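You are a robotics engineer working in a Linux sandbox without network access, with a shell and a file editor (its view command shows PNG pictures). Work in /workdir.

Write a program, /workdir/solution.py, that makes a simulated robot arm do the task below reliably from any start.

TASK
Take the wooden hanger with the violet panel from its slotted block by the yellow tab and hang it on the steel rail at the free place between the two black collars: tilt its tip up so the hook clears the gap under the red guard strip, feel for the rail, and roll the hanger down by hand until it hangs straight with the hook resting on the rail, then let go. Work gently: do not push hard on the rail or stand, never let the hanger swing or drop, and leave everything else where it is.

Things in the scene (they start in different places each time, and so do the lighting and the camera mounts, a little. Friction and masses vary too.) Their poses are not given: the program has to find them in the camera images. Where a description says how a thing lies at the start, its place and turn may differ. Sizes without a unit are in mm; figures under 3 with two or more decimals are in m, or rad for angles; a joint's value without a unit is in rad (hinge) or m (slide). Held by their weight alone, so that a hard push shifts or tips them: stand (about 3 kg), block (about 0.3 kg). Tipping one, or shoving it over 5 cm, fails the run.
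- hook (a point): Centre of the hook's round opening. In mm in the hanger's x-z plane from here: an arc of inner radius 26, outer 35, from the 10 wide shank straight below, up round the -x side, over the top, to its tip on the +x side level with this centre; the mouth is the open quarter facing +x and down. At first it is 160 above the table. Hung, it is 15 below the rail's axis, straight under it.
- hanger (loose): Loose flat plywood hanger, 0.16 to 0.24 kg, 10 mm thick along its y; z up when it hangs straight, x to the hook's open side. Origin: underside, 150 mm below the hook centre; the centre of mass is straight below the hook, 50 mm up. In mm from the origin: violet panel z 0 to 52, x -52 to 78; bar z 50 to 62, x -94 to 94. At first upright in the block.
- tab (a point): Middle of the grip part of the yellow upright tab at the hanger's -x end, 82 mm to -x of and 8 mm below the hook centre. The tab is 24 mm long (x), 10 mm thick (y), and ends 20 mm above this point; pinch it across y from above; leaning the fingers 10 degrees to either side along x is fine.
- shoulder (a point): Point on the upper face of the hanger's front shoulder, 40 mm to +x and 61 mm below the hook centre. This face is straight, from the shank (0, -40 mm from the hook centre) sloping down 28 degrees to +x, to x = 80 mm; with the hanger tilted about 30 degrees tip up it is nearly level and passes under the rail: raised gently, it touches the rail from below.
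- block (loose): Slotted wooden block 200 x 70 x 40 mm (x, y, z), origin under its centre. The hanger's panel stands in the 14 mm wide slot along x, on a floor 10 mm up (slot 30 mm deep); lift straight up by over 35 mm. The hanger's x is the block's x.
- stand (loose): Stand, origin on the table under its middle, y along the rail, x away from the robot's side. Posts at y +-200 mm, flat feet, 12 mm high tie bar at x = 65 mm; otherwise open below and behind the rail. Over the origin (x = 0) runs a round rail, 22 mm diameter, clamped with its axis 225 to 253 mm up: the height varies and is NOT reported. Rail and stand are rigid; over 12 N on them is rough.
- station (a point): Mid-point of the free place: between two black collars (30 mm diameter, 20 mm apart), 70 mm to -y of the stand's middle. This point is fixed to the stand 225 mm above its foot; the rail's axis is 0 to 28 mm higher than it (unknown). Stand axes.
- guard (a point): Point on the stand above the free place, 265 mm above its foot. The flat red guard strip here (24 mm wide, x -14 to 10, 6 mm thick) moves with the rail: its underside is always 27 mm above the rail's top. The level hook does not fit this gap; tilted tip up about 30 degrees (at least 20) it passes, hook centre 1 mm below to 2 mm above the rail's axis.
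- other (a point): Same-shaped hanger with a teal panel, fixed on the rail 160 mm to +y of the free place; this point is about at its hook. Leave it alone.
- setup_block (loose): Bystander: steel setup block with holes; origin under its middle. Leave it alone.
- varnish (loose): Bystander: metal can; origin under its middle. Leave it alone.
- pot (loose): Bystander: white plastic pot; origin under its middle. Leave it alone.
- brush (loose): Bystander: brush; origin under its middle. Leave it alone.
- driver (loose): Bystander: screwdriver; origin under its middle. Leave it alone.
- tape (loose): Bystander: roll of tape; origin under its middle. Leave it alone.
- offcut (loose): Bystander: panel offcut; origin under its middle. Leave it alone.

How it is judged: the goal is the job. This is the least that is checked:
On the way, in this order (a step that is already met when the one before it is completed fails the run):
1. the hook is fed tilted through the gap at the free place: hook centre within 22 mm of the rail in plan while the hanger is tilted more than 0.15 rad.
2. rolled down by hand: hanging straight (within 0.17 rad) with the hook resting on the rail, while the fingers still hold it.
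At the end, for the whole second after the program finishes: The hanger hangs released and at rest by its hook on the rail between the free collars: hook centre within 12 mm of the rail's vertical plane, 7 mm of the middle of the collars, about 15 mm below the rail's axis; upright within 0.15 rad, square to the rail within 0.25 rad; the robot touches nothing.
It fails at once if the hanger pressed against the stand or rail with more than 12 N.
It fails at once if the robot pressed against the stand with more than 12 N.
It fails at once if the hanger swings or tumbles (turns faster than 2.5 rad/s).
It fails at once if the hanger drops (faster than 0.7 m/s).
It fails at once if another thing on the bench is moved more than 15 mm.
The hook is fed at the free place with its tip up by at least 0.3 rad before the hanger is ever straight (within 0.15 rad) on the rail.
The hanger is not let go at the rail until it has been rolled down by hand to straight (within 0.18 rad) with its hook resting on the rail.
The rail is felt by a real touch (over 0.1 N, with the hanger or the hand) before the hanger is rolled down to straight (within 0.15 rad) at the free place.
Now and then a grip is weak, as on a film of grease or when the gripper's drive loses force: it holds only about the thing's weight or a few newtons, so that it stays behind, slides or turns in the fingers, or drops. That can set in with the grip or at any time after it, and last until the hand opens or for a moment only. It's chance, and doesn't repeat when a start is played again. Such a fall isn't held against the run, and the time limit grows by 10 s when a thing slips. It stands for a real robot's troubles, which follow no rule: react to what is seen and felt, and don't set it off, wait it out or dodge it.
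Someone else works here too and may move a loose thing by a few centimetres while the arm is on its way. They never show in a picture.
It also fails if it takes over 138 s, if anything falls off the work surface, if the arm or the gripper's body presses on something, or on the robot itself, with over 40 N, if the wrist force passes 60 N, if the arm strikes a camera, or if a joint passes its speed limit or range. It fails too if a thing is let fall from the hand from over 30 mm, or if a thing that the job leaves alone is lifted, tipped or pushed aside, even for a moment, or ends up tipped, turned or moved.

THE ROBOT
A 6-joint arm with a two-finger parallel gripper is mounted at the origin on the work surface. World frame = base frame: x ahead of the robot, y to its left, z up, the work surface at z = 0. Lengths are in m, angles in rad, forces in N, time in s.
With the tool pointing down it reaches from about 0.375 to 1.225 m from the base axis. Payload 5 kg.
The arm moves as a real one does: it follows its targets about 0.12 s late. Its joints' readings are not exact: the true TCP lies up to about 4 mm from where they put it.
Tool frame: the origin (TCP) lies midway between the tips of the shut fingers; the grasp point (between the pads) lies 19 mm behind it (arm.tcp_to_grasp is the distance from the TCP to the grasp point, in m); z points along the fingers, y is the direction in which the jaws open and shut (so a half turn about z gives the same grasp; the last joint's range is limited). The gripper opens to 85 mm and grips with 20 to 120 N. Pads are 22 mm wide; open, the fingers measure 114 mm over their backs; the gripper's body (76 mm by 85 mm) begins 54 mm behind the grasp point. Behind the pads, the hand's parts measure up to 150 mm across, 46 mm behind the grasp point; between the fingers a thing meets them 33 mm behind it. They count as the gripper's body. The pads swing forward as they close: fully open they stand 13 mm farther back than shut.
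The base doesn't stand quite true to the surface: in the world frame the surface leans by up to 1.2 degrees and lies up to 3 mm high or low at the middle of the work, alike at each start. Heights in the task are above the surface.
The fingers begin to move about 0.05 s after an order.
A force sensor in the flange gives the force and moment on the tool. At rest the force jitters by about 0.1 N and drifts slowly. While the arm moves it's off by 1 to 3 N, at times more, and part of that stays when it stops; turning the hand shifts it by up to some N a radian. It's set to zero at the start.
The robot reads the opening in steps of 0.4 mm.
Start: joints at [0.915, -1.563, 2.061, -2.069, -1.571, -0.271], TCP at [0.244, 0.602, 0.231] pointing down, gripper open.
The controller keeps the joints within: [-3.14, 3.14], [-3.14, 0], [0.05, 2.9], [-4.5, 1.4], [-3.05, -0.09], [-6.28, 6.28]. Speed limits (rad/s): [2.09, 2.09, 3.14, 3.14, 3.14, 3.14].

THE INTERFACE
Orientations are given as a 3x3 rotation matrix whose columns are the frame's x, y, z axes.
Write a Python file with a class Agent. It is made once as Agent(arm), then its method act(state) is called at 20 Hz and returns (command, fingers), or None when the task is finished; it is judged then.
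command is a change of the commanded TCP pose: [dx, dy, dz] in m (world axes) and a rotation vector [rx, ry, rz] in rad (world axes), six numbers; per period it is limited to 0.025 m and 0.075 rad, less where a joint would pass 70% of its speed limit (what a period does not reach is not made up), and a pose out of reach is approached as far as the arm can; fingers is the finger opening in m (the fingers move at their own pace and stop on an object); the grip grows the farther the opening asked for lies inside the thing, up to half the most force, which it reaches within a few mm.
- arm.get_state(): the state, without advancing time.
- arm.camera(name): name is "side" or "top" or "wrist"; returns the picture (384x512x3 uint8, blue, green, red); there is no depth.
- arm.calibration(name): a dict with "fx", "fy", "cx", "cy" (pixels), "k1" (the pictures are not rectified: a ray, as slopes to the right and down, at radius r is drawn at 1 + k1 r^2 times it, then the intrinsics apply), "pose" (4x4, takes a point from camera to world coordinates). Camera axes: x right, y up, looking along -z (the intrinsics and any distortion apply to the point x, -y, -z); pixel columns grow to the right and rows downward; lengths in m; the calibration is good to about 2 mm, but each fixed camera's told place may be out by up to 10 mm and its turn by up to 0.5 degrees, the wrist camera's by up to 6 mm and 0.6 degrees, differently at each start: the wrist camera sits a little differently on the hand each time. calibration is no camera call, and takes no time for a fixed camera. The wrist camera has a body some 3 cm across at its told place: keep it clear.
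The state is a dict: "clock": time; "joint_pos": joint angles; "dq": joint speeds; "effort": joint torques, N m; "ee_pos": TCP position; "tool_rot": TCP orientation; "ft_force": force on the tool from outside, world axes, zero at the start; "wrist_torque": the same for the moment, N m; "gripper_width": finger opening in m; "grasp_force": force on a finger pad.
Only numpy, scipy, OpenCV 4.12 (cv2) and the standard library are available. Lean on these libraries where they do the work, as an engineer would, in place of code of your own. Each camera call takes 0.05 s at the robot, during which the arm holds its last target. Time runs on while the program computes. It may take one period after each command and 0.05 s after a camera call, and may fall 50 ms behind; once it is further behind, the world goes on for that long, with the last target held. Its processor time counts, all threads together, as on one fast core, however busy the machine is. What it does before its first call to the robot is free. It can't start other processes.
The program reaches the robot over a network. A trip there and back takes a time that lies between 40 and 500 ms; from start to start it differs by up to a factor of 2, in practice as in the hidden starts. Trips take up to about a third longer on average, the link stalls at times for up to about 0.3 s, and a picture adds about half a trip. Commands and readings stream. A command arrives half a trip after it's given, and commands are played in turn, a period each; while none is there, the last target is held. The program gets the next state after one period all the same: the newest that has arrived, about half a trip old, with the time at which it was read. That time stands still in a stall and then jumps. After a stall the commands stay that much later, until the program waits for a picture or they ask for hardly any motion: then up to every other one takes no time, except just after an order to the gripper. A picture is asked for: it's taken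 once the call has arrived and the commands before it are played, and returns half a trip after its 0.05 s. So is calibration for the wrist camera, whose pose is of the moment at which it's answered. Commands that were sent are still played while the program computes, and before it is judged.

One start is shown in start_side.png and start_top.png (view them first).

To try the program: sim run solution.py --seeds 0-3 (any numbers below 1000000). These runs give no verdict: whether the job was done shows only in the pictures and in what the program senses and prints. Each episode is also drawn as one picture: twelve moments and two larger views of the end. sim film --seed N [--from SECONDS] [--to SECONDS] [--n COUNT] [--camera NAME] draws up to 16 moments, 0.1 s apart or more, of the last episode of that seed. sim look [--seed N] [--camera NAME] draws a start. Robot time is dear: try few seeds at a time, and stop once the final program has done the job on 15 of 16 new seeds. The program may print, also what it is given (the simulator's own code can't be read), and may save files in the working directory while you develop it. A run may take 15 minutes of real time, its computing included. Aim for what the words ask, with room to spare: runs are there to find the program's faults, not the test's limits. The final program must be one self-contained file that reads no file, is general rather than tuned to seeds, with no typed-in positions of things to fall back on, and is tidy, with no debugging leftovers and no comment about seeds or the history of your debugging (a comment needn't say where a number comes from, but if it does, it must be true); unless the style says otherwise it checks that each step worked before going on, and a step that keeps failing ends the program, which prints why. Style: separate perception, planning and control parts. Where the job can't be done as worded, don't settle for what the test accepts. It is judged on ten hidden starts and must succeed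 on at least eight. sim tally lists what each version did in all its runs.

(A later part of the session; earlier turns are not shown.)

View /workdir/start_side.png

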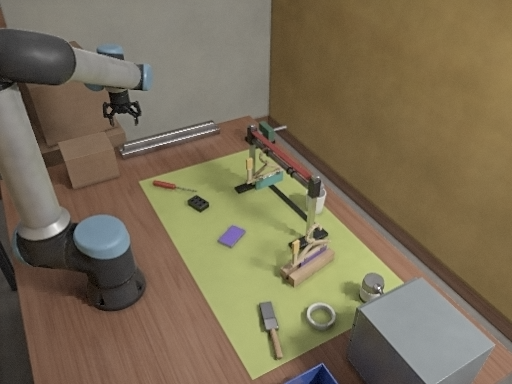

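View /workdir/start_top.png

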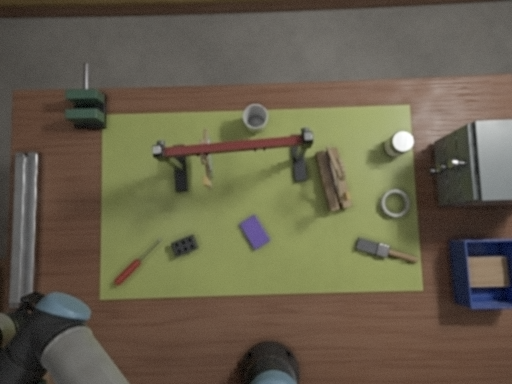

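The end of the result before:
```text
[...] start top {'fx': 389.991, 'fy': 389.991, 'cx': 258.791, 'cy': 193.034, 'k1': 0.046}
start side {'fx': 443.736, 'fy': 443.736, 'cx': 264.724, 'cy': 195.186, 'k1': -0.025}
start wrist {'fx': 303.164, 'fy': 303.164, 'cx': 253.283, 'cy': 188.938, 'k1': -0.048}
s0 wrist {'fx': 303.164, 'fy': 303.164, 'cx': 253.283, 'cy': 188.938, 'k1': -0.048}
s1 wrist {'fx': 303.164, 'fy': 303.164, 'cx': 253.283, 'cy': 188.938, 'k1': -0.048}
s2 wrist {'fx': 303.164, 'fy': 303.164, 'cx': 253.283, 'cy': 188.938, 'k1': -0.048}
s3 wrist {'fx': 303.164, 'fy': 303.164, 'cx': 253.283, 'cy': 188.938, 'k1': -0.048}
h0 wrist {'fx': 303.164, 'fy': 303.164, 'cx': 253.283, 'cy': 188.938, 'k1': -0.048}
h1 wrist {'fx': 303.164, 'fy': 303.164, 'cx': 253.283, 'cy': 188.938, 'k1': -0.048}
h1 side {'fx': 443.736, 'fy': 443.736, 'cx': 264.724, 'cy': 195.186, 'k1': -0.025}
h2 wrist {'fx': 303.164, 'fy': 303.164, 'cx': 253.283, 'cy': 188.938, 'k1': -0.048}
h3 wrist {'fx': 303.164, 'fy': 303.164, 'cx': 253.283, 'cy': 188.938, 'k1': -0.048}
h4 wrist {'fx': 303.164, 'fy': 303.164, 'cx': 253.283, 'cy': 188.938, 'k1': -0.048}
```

```bash
cd /workdir; cat > p1.py <<'E'
"""Take the hanger from its block and hang it on the rail between the free collars.

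The file has four parts: geometry and shape models, perception (fitting the models to pictures),
planning (hand poses and paths) and control (streaming the paths, feeling, checking each step).
"""
from dataclasses import dataclass, field

import cv2
import numpy as np
from scipy.optimize import least_squares
from scipy.spatial.transform import Rotation

MM = 1e-3
DEG = np.pi / 180


class Failure(Exception):
    """The job cannot go on."""


# ======================================================================================
# Geometry and shape models
# ======================================================================================

def frame(position=(0, 0, 0), rotvec=(0, 0, 0)):
    pose = np.eye(4)
    pose[:3, :3] = Rotation.from_rotvec(rotvec).as_matrix()
    pose[:3, 3] = position
    return pose


def shift(x=0.0, y=0.0, z=0.0):
    return frame((x, y, z))


def turn(yaw):
    return frame(rotvec=(0, 0, yaw))


def tip_up(angle):
    """Rotation about y that raises the +x side."""
    return frame(rotvec=(0, -angle, 0))


def apply(pose, points):
    return points @ pose[:3, :3].T + pose[:3, 3]


def rotvec_of(pose):
    return Rotation.from_matrix(pose[:3, :3]).as_rotvec()


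def yaw_of(pose):
    return np.arctan2(-pose[0, 1], pose[1, 1])


def tilt_of(pose):
    """How far the frame's +x side is raised."""
    return np.arctan2(pose[2, 0], pose[2, 2])


def unit(vectors):
    return vectors / np.linalg.norm(vectors, axis=-1, keepdims=True)


inv = np.linalg.inv

WOOD, YELLOW, VIOLET, RED, BLACK, STEEL, UNSEEN = range(7)


@dataclass
class Prism:
    """Convex x-z outline, counter-clockwise, drawn out along y. Sizes in mm."""
    outline: np.ndarray
    span: tuple
    paint: int
    on_table: bool = False  # z counts from the table, which lies Body.height below the origin


def box(xs, ys, zs, paint, on_table=False):
    outline = [(xs[0], zs[0]), (xs[1], zs[0]), (xs[1], zs[1]), (xs[0], zs[1])]
    return Prism(np.array(outline, float), ys, paint, on_table)


def strut(start, end, width, ys, paint):
    start, end = np.array(start, float), np.array(end, float)
    side = unit(end - start)[::-1] * (-width / 2, width / 2)
    return Prism(np.array([start - side, end - side, end + side, start + side]), ys, paint)


def rod(radius, ys, paint):
    angles = np.arange(24) * 15 * DEG
    return Prism(radius * np.c_[np.cos(angles), np.sin(angles)], ys, paint)


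class Shape:
    """A union of prisms, with its face planes and with points sampled along its edges."""

    def __init__(self, prisms, spacing):
        self.paint = np.array([p.paint for p in prisms])
        planes, edges = [], []
        for prism in prisms:
            corners = np.insert(prism.outline, 1, 0, axis=1) * MM
            along = np.roll(corners, -1, axis=0) - corners
            normals = unit(np.c_[along[:, 2], along[:, 1], -along[:, 0]])
            low, high = (np.array([0, y * MM, 0]) for y in prism.span)
            cap = np.array([0.0, 1.0, 0.0])
            faces = [*zip(normals, corners), (-cap, low), (cap, high)]
            planes.append([(*n, n @ p, prism.on_table) for n, p in faces])
            if prism.paint == UNSEEN:
                continue
            for i, corner in enumerate(corners):
                for start, step, other in ((corner + low, high - low, normals[i - 1]),
                                           (corner + low, along[i], -cap),
                                           (corner + high, along[i], cap)):
                    count = max(1, round(np.linalg.norm(step) / spacing))
                    edges += [(*(start + step * (k + 0.5) / count), *unit(step), *normals[i],
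                               *other, prism.paint, prism.on_table) for k in range(count)]
        self.first_plane = np.cumsum([0] + [len(p) for p in planes[:-1]])
        self.planes = np.concatenate(planes)
        edges = np.array(edges)
        self.points, self.tangents, self.normals_a, self.normals_b = np.split(edges[:, :12], 4, 1)
        self.edge_paint = edges[:, 12].astype(int)
        self.on_table = edges[:, 13]

    def first_hit(self, eye, rays, height):
        """Distance to, and paint of, the first prism on each unit ray from the eye."""
        normals = self.planes[:, :3]
        room = self.planes[:, 3] - height * self.planes[:, 4] * normals[:, 2] - normals @ eye
        rate = rays @ normals.T + 1e-12
        reach = room / rate
        enter = np.maximum.reduceat(np.where(rate < 0, reach, -np.inf), self.first_plane, axis=1)
        leave = np.minimum.reduceat(np.where(rate > 0, reach, np.inf), self.first_plane, axis=1)
        distance = np.where((enter < leave) & (enter > 0), enter, np.inf)
        return distance.min(axis=1), self.paint[distance.argmin(axis=1)]


def hanger_shape():
    """Origin at the hook centre."""
    ply = (-5, 5)
    angles = np.linspace(0, 270, 11) * DEG
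    ring = 30.5 * np.c_[np.cos(angles), np.sin(angles)]
    parts = [strut(a, b, 9, ply, WOOD) for a, b in zip(ring, ring[1:])]
    parts += [box((-5, 5), ply, (-48, -26), WOOD),
              strut((-2.1, -44), (80, -87.6), 9, ply, WOOD),
              strut((2.1, -44), (-80, -87.6), 9, ply, WOOD),
              box((-94, 94), ply, (-100, -88), WOOD),
              box((-90, -74), ply, (-88, -32), WOOD),
              box((-94, -70), ply, (-32, 12), YELLOW),
              box((-52, 78), ply, (-150, -100), VIOLET)]
    return Shape(parts, 4 * MM)


def block_shape():
    """Origin under the centre."""
    return Shape([box((-100, 100), (-35, -7), (0, 40), WOOD),
                  box((-100, 100), (7, 35), (0, 40), WOOD),
                  box((-100, 100), (-7, 7), (0, 10), WOOD)], 8 * MM)


def stand_shape():
    """Origin on the rail's axis, midway between the free collars."""
    parts = [rod(11, (-114, 254), STEEL),
             rod(15, (-16, -10), BLACK),
             rod(15, (10, 16), BLACK),
             box((-14, 10), (-114, 254), (38, 44), RED),
             box((55, 75), (-110, 250), (0, 12), BLACK, True),
             box((-100, 100), (150, 170), (-170, 30), UNSEEN)]
    for y in (-130, 270):
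        parts += [box((-16, 16), (y - 16, y + 16), (-18, 50), BLACK),
                  box((-10, 10), (y - 10, y + 10), (12, 320), UNSEEN, True),
                  box((-80, 80), (y - 20, y + 20), (0, 12), BLACK, True)]
    return Shape(parts, 5 * MM)


def hand_shape(opening):
    """The finger pads in the tool frame, and the linkage as something that hides things."""
    half = opening / MM / 2
    tip = -13 * (half / 42.5) ** 2
    parts = [box((-20, 20), (-half - 35, half + 35), (-110, tip - 36), UNSEEN)]
    for side in (-1, 1):
        parts += [box((-11, 11), sorted((side * half, side * (half + 7))), (tip - 37, tip), BLACK),
                  box((-12, 12), sorted((side * (half + 7), side * (half + 22))),
                      (tip - 37, tip - 4), UNSEEN)]
    return Shape(parts, 3 * MM)


HANGER, BLOCK, STAND = hanger_shape(), block_shape(), stand_shape()


# ======================================================================================
# Perception
# ======================================================================================

def likeness(bgr):
    """How well colours match each paint, from 0 to 1, along a new last axis."""
    blue, green, red = np.moveaxis(np.asarray(bgr, np.float32) + 4, -1, 0)
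    warm = (red - green) / (red + green)
    sunny = (green - blue) / (green + blue)
    light = (red + green + blue) / 3

    def ramp(value, zero, one):
        return np.clip((value - zero) / (one - zero), 0, 1)

    timber = ramp(warm, 0.0, 0.05) * ramp(warm, 0.3, 0.2) * ramp(sunny, 0.02, 0.07)
    grey = ramp(sunny, 0.24, 0.12) * ramp(np.abs(warm), 0.14, 0.07)
    return np.stack([timber * ramp(light, 30, 55),
                     timber * ramp(sunny, 0.17, 0.27),
                     ramp(sunny, -0.08, -0.2),
                     ramp(warm, 0.2, 0.33),
                     ramp(light, 75, 45) * ramp(warm, 0.25, 0.15),
                     grey], axis=-1)


@dataclass
class Body:
    """A thing with a shape, its estimated pose, and what was believed before looking."""
    shape: Shape
    pose: np.ndarray
    in_hand: bool = False   # the pose is in the tool frame, otherwise in the world
    height: float = 0.0     # of the origin above the table, for prisms that stand on it
    prior: tuple = None

    def expect(self, position_mm, angle_deg, height_mm=0.01):
        """Take the present estimate as the prior, with these spreads along the body's axes."""
        spread = np.r_[np.broadcast_to(position_mm, 3) * MM, np.broadcast_to(angle_deg, 3) * DEG,
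                       height_mm * MM]
        self.prior = (self.pose.copy(), self.height, spread)
        return self

    def parameters(self):
        """The estimate as an offset from the prior, in units of the prior's spread."""
        pose, height, spread = self.prior
        offset = inv(pose) @ self.pose
        return np.r_[offset[:3, 3], rotvec_of(offset), self.height - height] / spread

    def set_parameters(self, values):
        pose, height, spread = self.prior
        offset = values * spread
        self.pose = pose @ frame(offset[:3], offset[3:6])
        self.height = height + offset[6]

    def edge_points(self, index=slice(None)):
        return self.shape.points[index] - np.outer(self.shape.on_table[index], (0, 0, self.height))


class Camera(Body):
    """A camera; its pose is fitted like that of any other body."""

    def __init__(self, calibration, tool=None):
        pose = np.array(calibration["pose"])
        super().__init__(None, pose if tool is None else inv(tool) @ pose, tool is not None)
        self.focal = np.array([calibration["fx"], calibration["fy"]])
        self.centre = np.array([calibration["cx"], calibration["cy"]])
        self.k1 = calibration["k1"]

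    def project(self, points):
        """Pixels of points given in the camera's frame."""
        slopes = points[..., :2] * (1, -1) / np.maximum(-points[..., 2:], 1e-3)
        radius2 = np.minimum((slopes ** 2).sum(axis=-1, keepdims=True), 2.0)
        return self.centre + self.focal * slopes * (1 + self.k1 * radius2)


@dataclass
class View:
    """A picture, the hand's pose when it was taken, and the bodies that may show in it."""
    image: np.ndarray
    camera: Camera
    tool: np.ndarray
    bodies: list = field(default_factory=list)

    def to_camera(self, body):
        eye = self.tool @ self.camera.pose if self.camera.in_hand else self.camera.pose
        return inv(eye) @ (self.tool @ body.pose if body.in_hand else body.pose)

    def pixels(self, body, points):
        return self.camera.project(apply(self.to_camera(body), points))

    def contains(self, pixels, margin=3):
        return ((pixels > margin) & (pixels < np.array(self.image.shape[1::-1]) - margin)).all(-1)

    def outline(self, body):
        """The body's edge points that show against something of another paint.

        Returns their indices, their pixels, and the outward directions in the picture.
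        """
        shape, points = body.shape, body.edge_points()
        to_camera = self.to_camera(body)
        rays = unit(points - inv(to_camera)[:3, 3])
        grazing = (rays * shape.normals_a).sum(1) * (rays * shape.normals_b).sum(1) < 0
        index = np.flatnonzero(grazing & self.contains(self.pixels(body, points)))
        points, tangents = points[index], shape.tangents[index]
        outward = unit(np.cross(tangents, rays[index]))
        outward *= np.sign((outward * (shape.normals_a + shape.normals_b)[index]).sum(1))[:, None]
        distance = np.linalg.norm(apply(to_camera, points), axis=1)
        beside = apply(to_camera, points + outward * distance[:, None] * 1.5 / self.camera.focal[0])
        nearest, paint = np.full(len(index), np.inf), np.full(len(index), -1)
        for other in self.bodies:
            back = inv(self.to_camera(other))
            hit, hit_paint = other.shape.first_hit(back[:3, 3], unit(beside) @ back[:3, :3].T,
                                                   other.height)
            paint = np.where(hit < nearest, hit_paint, paint)
            nearest = np.minimum(hit, nearest)
        keep = (nearest > distance - 2 * MM) & (paint != shape.edge_paint[index]) & (paint != UNSEEN)
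        pixels = self.pixels(body, points)
        across = unit(self.pixels(body, points + tangents * 1e-4) - pixels)[:, ::-1] * (1, -1)
        across *= np.sign((across * (self.camera.project(beside) - pixels)).sum(1))[:, None]
        return index[keep], pixels[keep], across[keep]


class Edges:
    """Colour steps found in a picture within a search radius across a body's outline."""
    STEP = 0.5  # pixels between samples

    def __init__(self, view, body, radius):
        self.view, self.body = view, body
        self.index, pixels, self.across = view.outline(body)
        self.found, self.weight = pixels, np.zeros(len(pixels))
        if not len(pixels):
            return
        offsets = np.arange(-radius - 2, radius + 2.1, self.STEP)
        line = pixels[:, None] + offsets[:, None] * self.across[:, None]
        along = self.across[:, None, ::-1] * (1, -1)
        image = view.image.astype(np.float32)
        colour = np.mean([cv2.remap(image, (line + k * along).astype(np.float32), None,
                                    cv2.INTER_LINEAR, borderMode=cv2.BORDER_REPLICATE)
                          for k in (-1, 0, 1)], axis=0)
        rows = np.arange(len(pixels))
        match = likeness(colour)[rows, :, body.shape.edge_paint[self.index]]
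        step = colour[:, 6:-2] - colour[:, 2:-6]
        grey = step.mean(axis=-1, keepdims=True)
        strength = np.sqrt(grey[..., 0] ** 2 + 4 * ((step - grey) ** 2).sum(axis=-1))
        quality = np.minimum(strength / 30, 1) * (0.1 + match[:, :-8]) * (1.1 - 0.9 * match[:, 8:])
        offsets = offsets[4:-4]
        peak = (strength[:, 1:-1] >= strength[:, :-2]) & (strength[:, 1:-1] > strength[:, 2:])
        score = peak * (quality * strength ** 0.3 * np.exp(-(offsets / radius) ** 2))[:, 1:-1]
        best = score.argmax(axis=1) + 1
        before, top, after = (strength[rows, best + k] for k in (-1, 0, 1))
        fine = np.clip((after - before) / (2 * (2 * top - before - after) + 1e-6), -0.5, 0.5)
        self.found = pixels + (offsets[best] + fine * self.STEP)[:, None] * self.across
        self.weight = np.minimum(quality[rows, best], 1) * peak[rows, best - 1]

    def errors(self):
        pixels = self.view.pixels(self.body, self.body.edge_points(self.index))
        return ((pixels - self.found) * self.across).sum(axis=1)

    def support(self):
        """The share of the outline that lies on a colour step."""
        return ((np.abs(self.errors()) < 1.0) & (self.weight > 0.1)).sum() / max(len(self.index), 20)


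def fit(pairs, free, radii=(8, 5, 3, 2)):
    """Move the free bodies until the outline of each (view, body) pair lies on colour steps."""
    def set_all(values):
        for body, part in zip(free, values.reshape(-1, 7)):
            body.set_parameters(part)

    for radius in radii:
        edges = [Edges(view, body, radius) for view, body in pairs]
        weights = np.sqrt(np.concatenate([e.weight for e in edges]))
        scale = radius / 4

        def residuals(values):
            set_all(values)
            errors = np.concatenate([e.errors() for e in edges])
            tamed = np.sign(errors) * scale * np.sqrt(np.log1p((errors / scale) ** 2))
            return np.r_[tamed * weights, values]

        start = np.concatenate([body.parameters() for body in free])
        set_all(least_squares(residuals, start, max_nfev=6, ftol=1e-3).x)
E
cat > viz.py <<'E'
import cv2,numpy as np
def draw(S,view,bodies=None,k=3,crop=None):
    im=cv2.resize(view.image,None,fx=k,fy=k,interpolation=cv2.INTER_CUBIC)
    for b in (bodies or view.bodies):
        e=S.Edges(view,b,2)
        if not len(e.index): continue
        px=view.pixels(b,b.edge_points(e.index)); er=e.errors()
        for p,r,w in zip(px,er,e.weight):
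            col=(255,255,0) if abs(r)<.6 and w>.1 else ((0,0,255) if w>.1 else (255,0,255))
            cv2.circle(im,tuple(np.round(((p+.5)*k-.5)*16).astype(int)),20,col,-1,cv2.LINE_AA,4)
    return im
def grid(ims,n):
    ims=list(ims)
    while len(ims)%n: ims.append(ims[0]*0)
    return np.vstack([np.hstack(ims[i:i+n]) for i in range(0,len(ims),n)])
E
cat > t1.py <<'E'
import pickle,time,p1 as S,viz
from p1 import *
np.set_printoptions(precision=2,suppress=True,linewidth=150)
V,log=pickle.load(open('d/e1.pkl','rb'))
W={n:(im,cal,T) for n,c,im,cal,T in V if c=='wrist'}
cam=Camera(W['s0'][1],W['s0'][2]).expect(4,.4)
hand=Body(hand_shape(.085),np.eye(4),True)
st=Body(STAND,shift(.6123,.1809,.24)@turn(.02)@shift(y=-.07),height=.24).expect(15,(1,1,3),10)
bl=Body(BLOCK,shift(.5543,-.2534,0)@turn(-.147)).expect((15,15,5),(1,1,5))
hg=Body(HANGER,bl.pose@shift(z=.16)).expect((15,15,5),(1,1,5))
vs={n:View(W[n][0],cam,W[n][2],[hand,st,bl,hg]) for n in W}
sp=[(vs[n],st) for n in 's0 s1 s2 s3'.split()];hp=[(vs[n],b) for n in 'h0 h1 h2 h3'.split() for b in (bl,hg)]
t=time.time()
fit(sp,[st],(20,14,8,5));fit(hp,[bl,hg],(20,14,8,5))
fit(sp+hp,[st,bl,hg,cam],(8,5,3,2,2));print(time.time()-t)
for b in (cam,st,bl,hg): print(b.parameters()*b.prior[2]/np.r_[[MM]*3,[DEG]*3,MM],b.pose[:3,3]*1e3,rotvec_of(b.pose)/DEG,b.height)
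for v,b in sp+hp:
    e=Edges(v,b,2);print(len(e.index),e.support(),np.median(abs(e.errors())))
cv2.imwrite('m.png',viz.grid([viz.draw(S,vs[n],k=2) for n in 's0 s1 s2 s3'.split()],2))
cv2.imwrite('m2.png',viz.grid([viz.draw(S,vs[n],k=2) for n in 'h0 h1 h2 h3'.split()],2))
pickle.dump((vs,cam,hand,st,bl,hg),open('d/t1.pkl','wb'))
E
OMP_NUM_THREADS=1 python3 t1.py
```

View /workdir/m.png

View /workdir/m2.png

```text
0.6063108444213867
[ 0. -0.  0. -0. -0. -0.  0.] [  80.38   25.03 -143.1 ] [117.44 117.33  19.  ] 0.0
[ 0.  0. -0. -0. -0.  0. -0.] [613.7  110.91 240.  ] [-0.   -0.    1.15] 0.23999999999998675
[ 0.  0.  0. -0.  0. -0.  0.] [ 554.3 -253.4    0. ] [-0.    0.   -8.42] 4.211304970964216e-34
[ 0.  0.  0.  0. -0. -0. -0.] [ 554.3 -253.4  160. ] [ 0.   -0.   -8.42] -9.56070520334175e-35
446 0.3632286995515695 1.2499999999999873
431 0.27842227378190254 1.2499999999999953
433 0.2863741339491917 1.1307841837406172
338 0.3047337278106509 1.1374676600098677
78 0.16666666666666666 1.250000000000008
118 0.16101694915254236 1.2499999999999933
80 0.275 1.2499999999999951
234 0.12393162393162394 1.249999999999992
69 0.17391304347826086 1.6950736343860688
314 0.23248407643312102 1.062912125140414
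68 0.16176470588235295 1.2499999999999727
105 0.3238095238095238 0.9410604014992695
```

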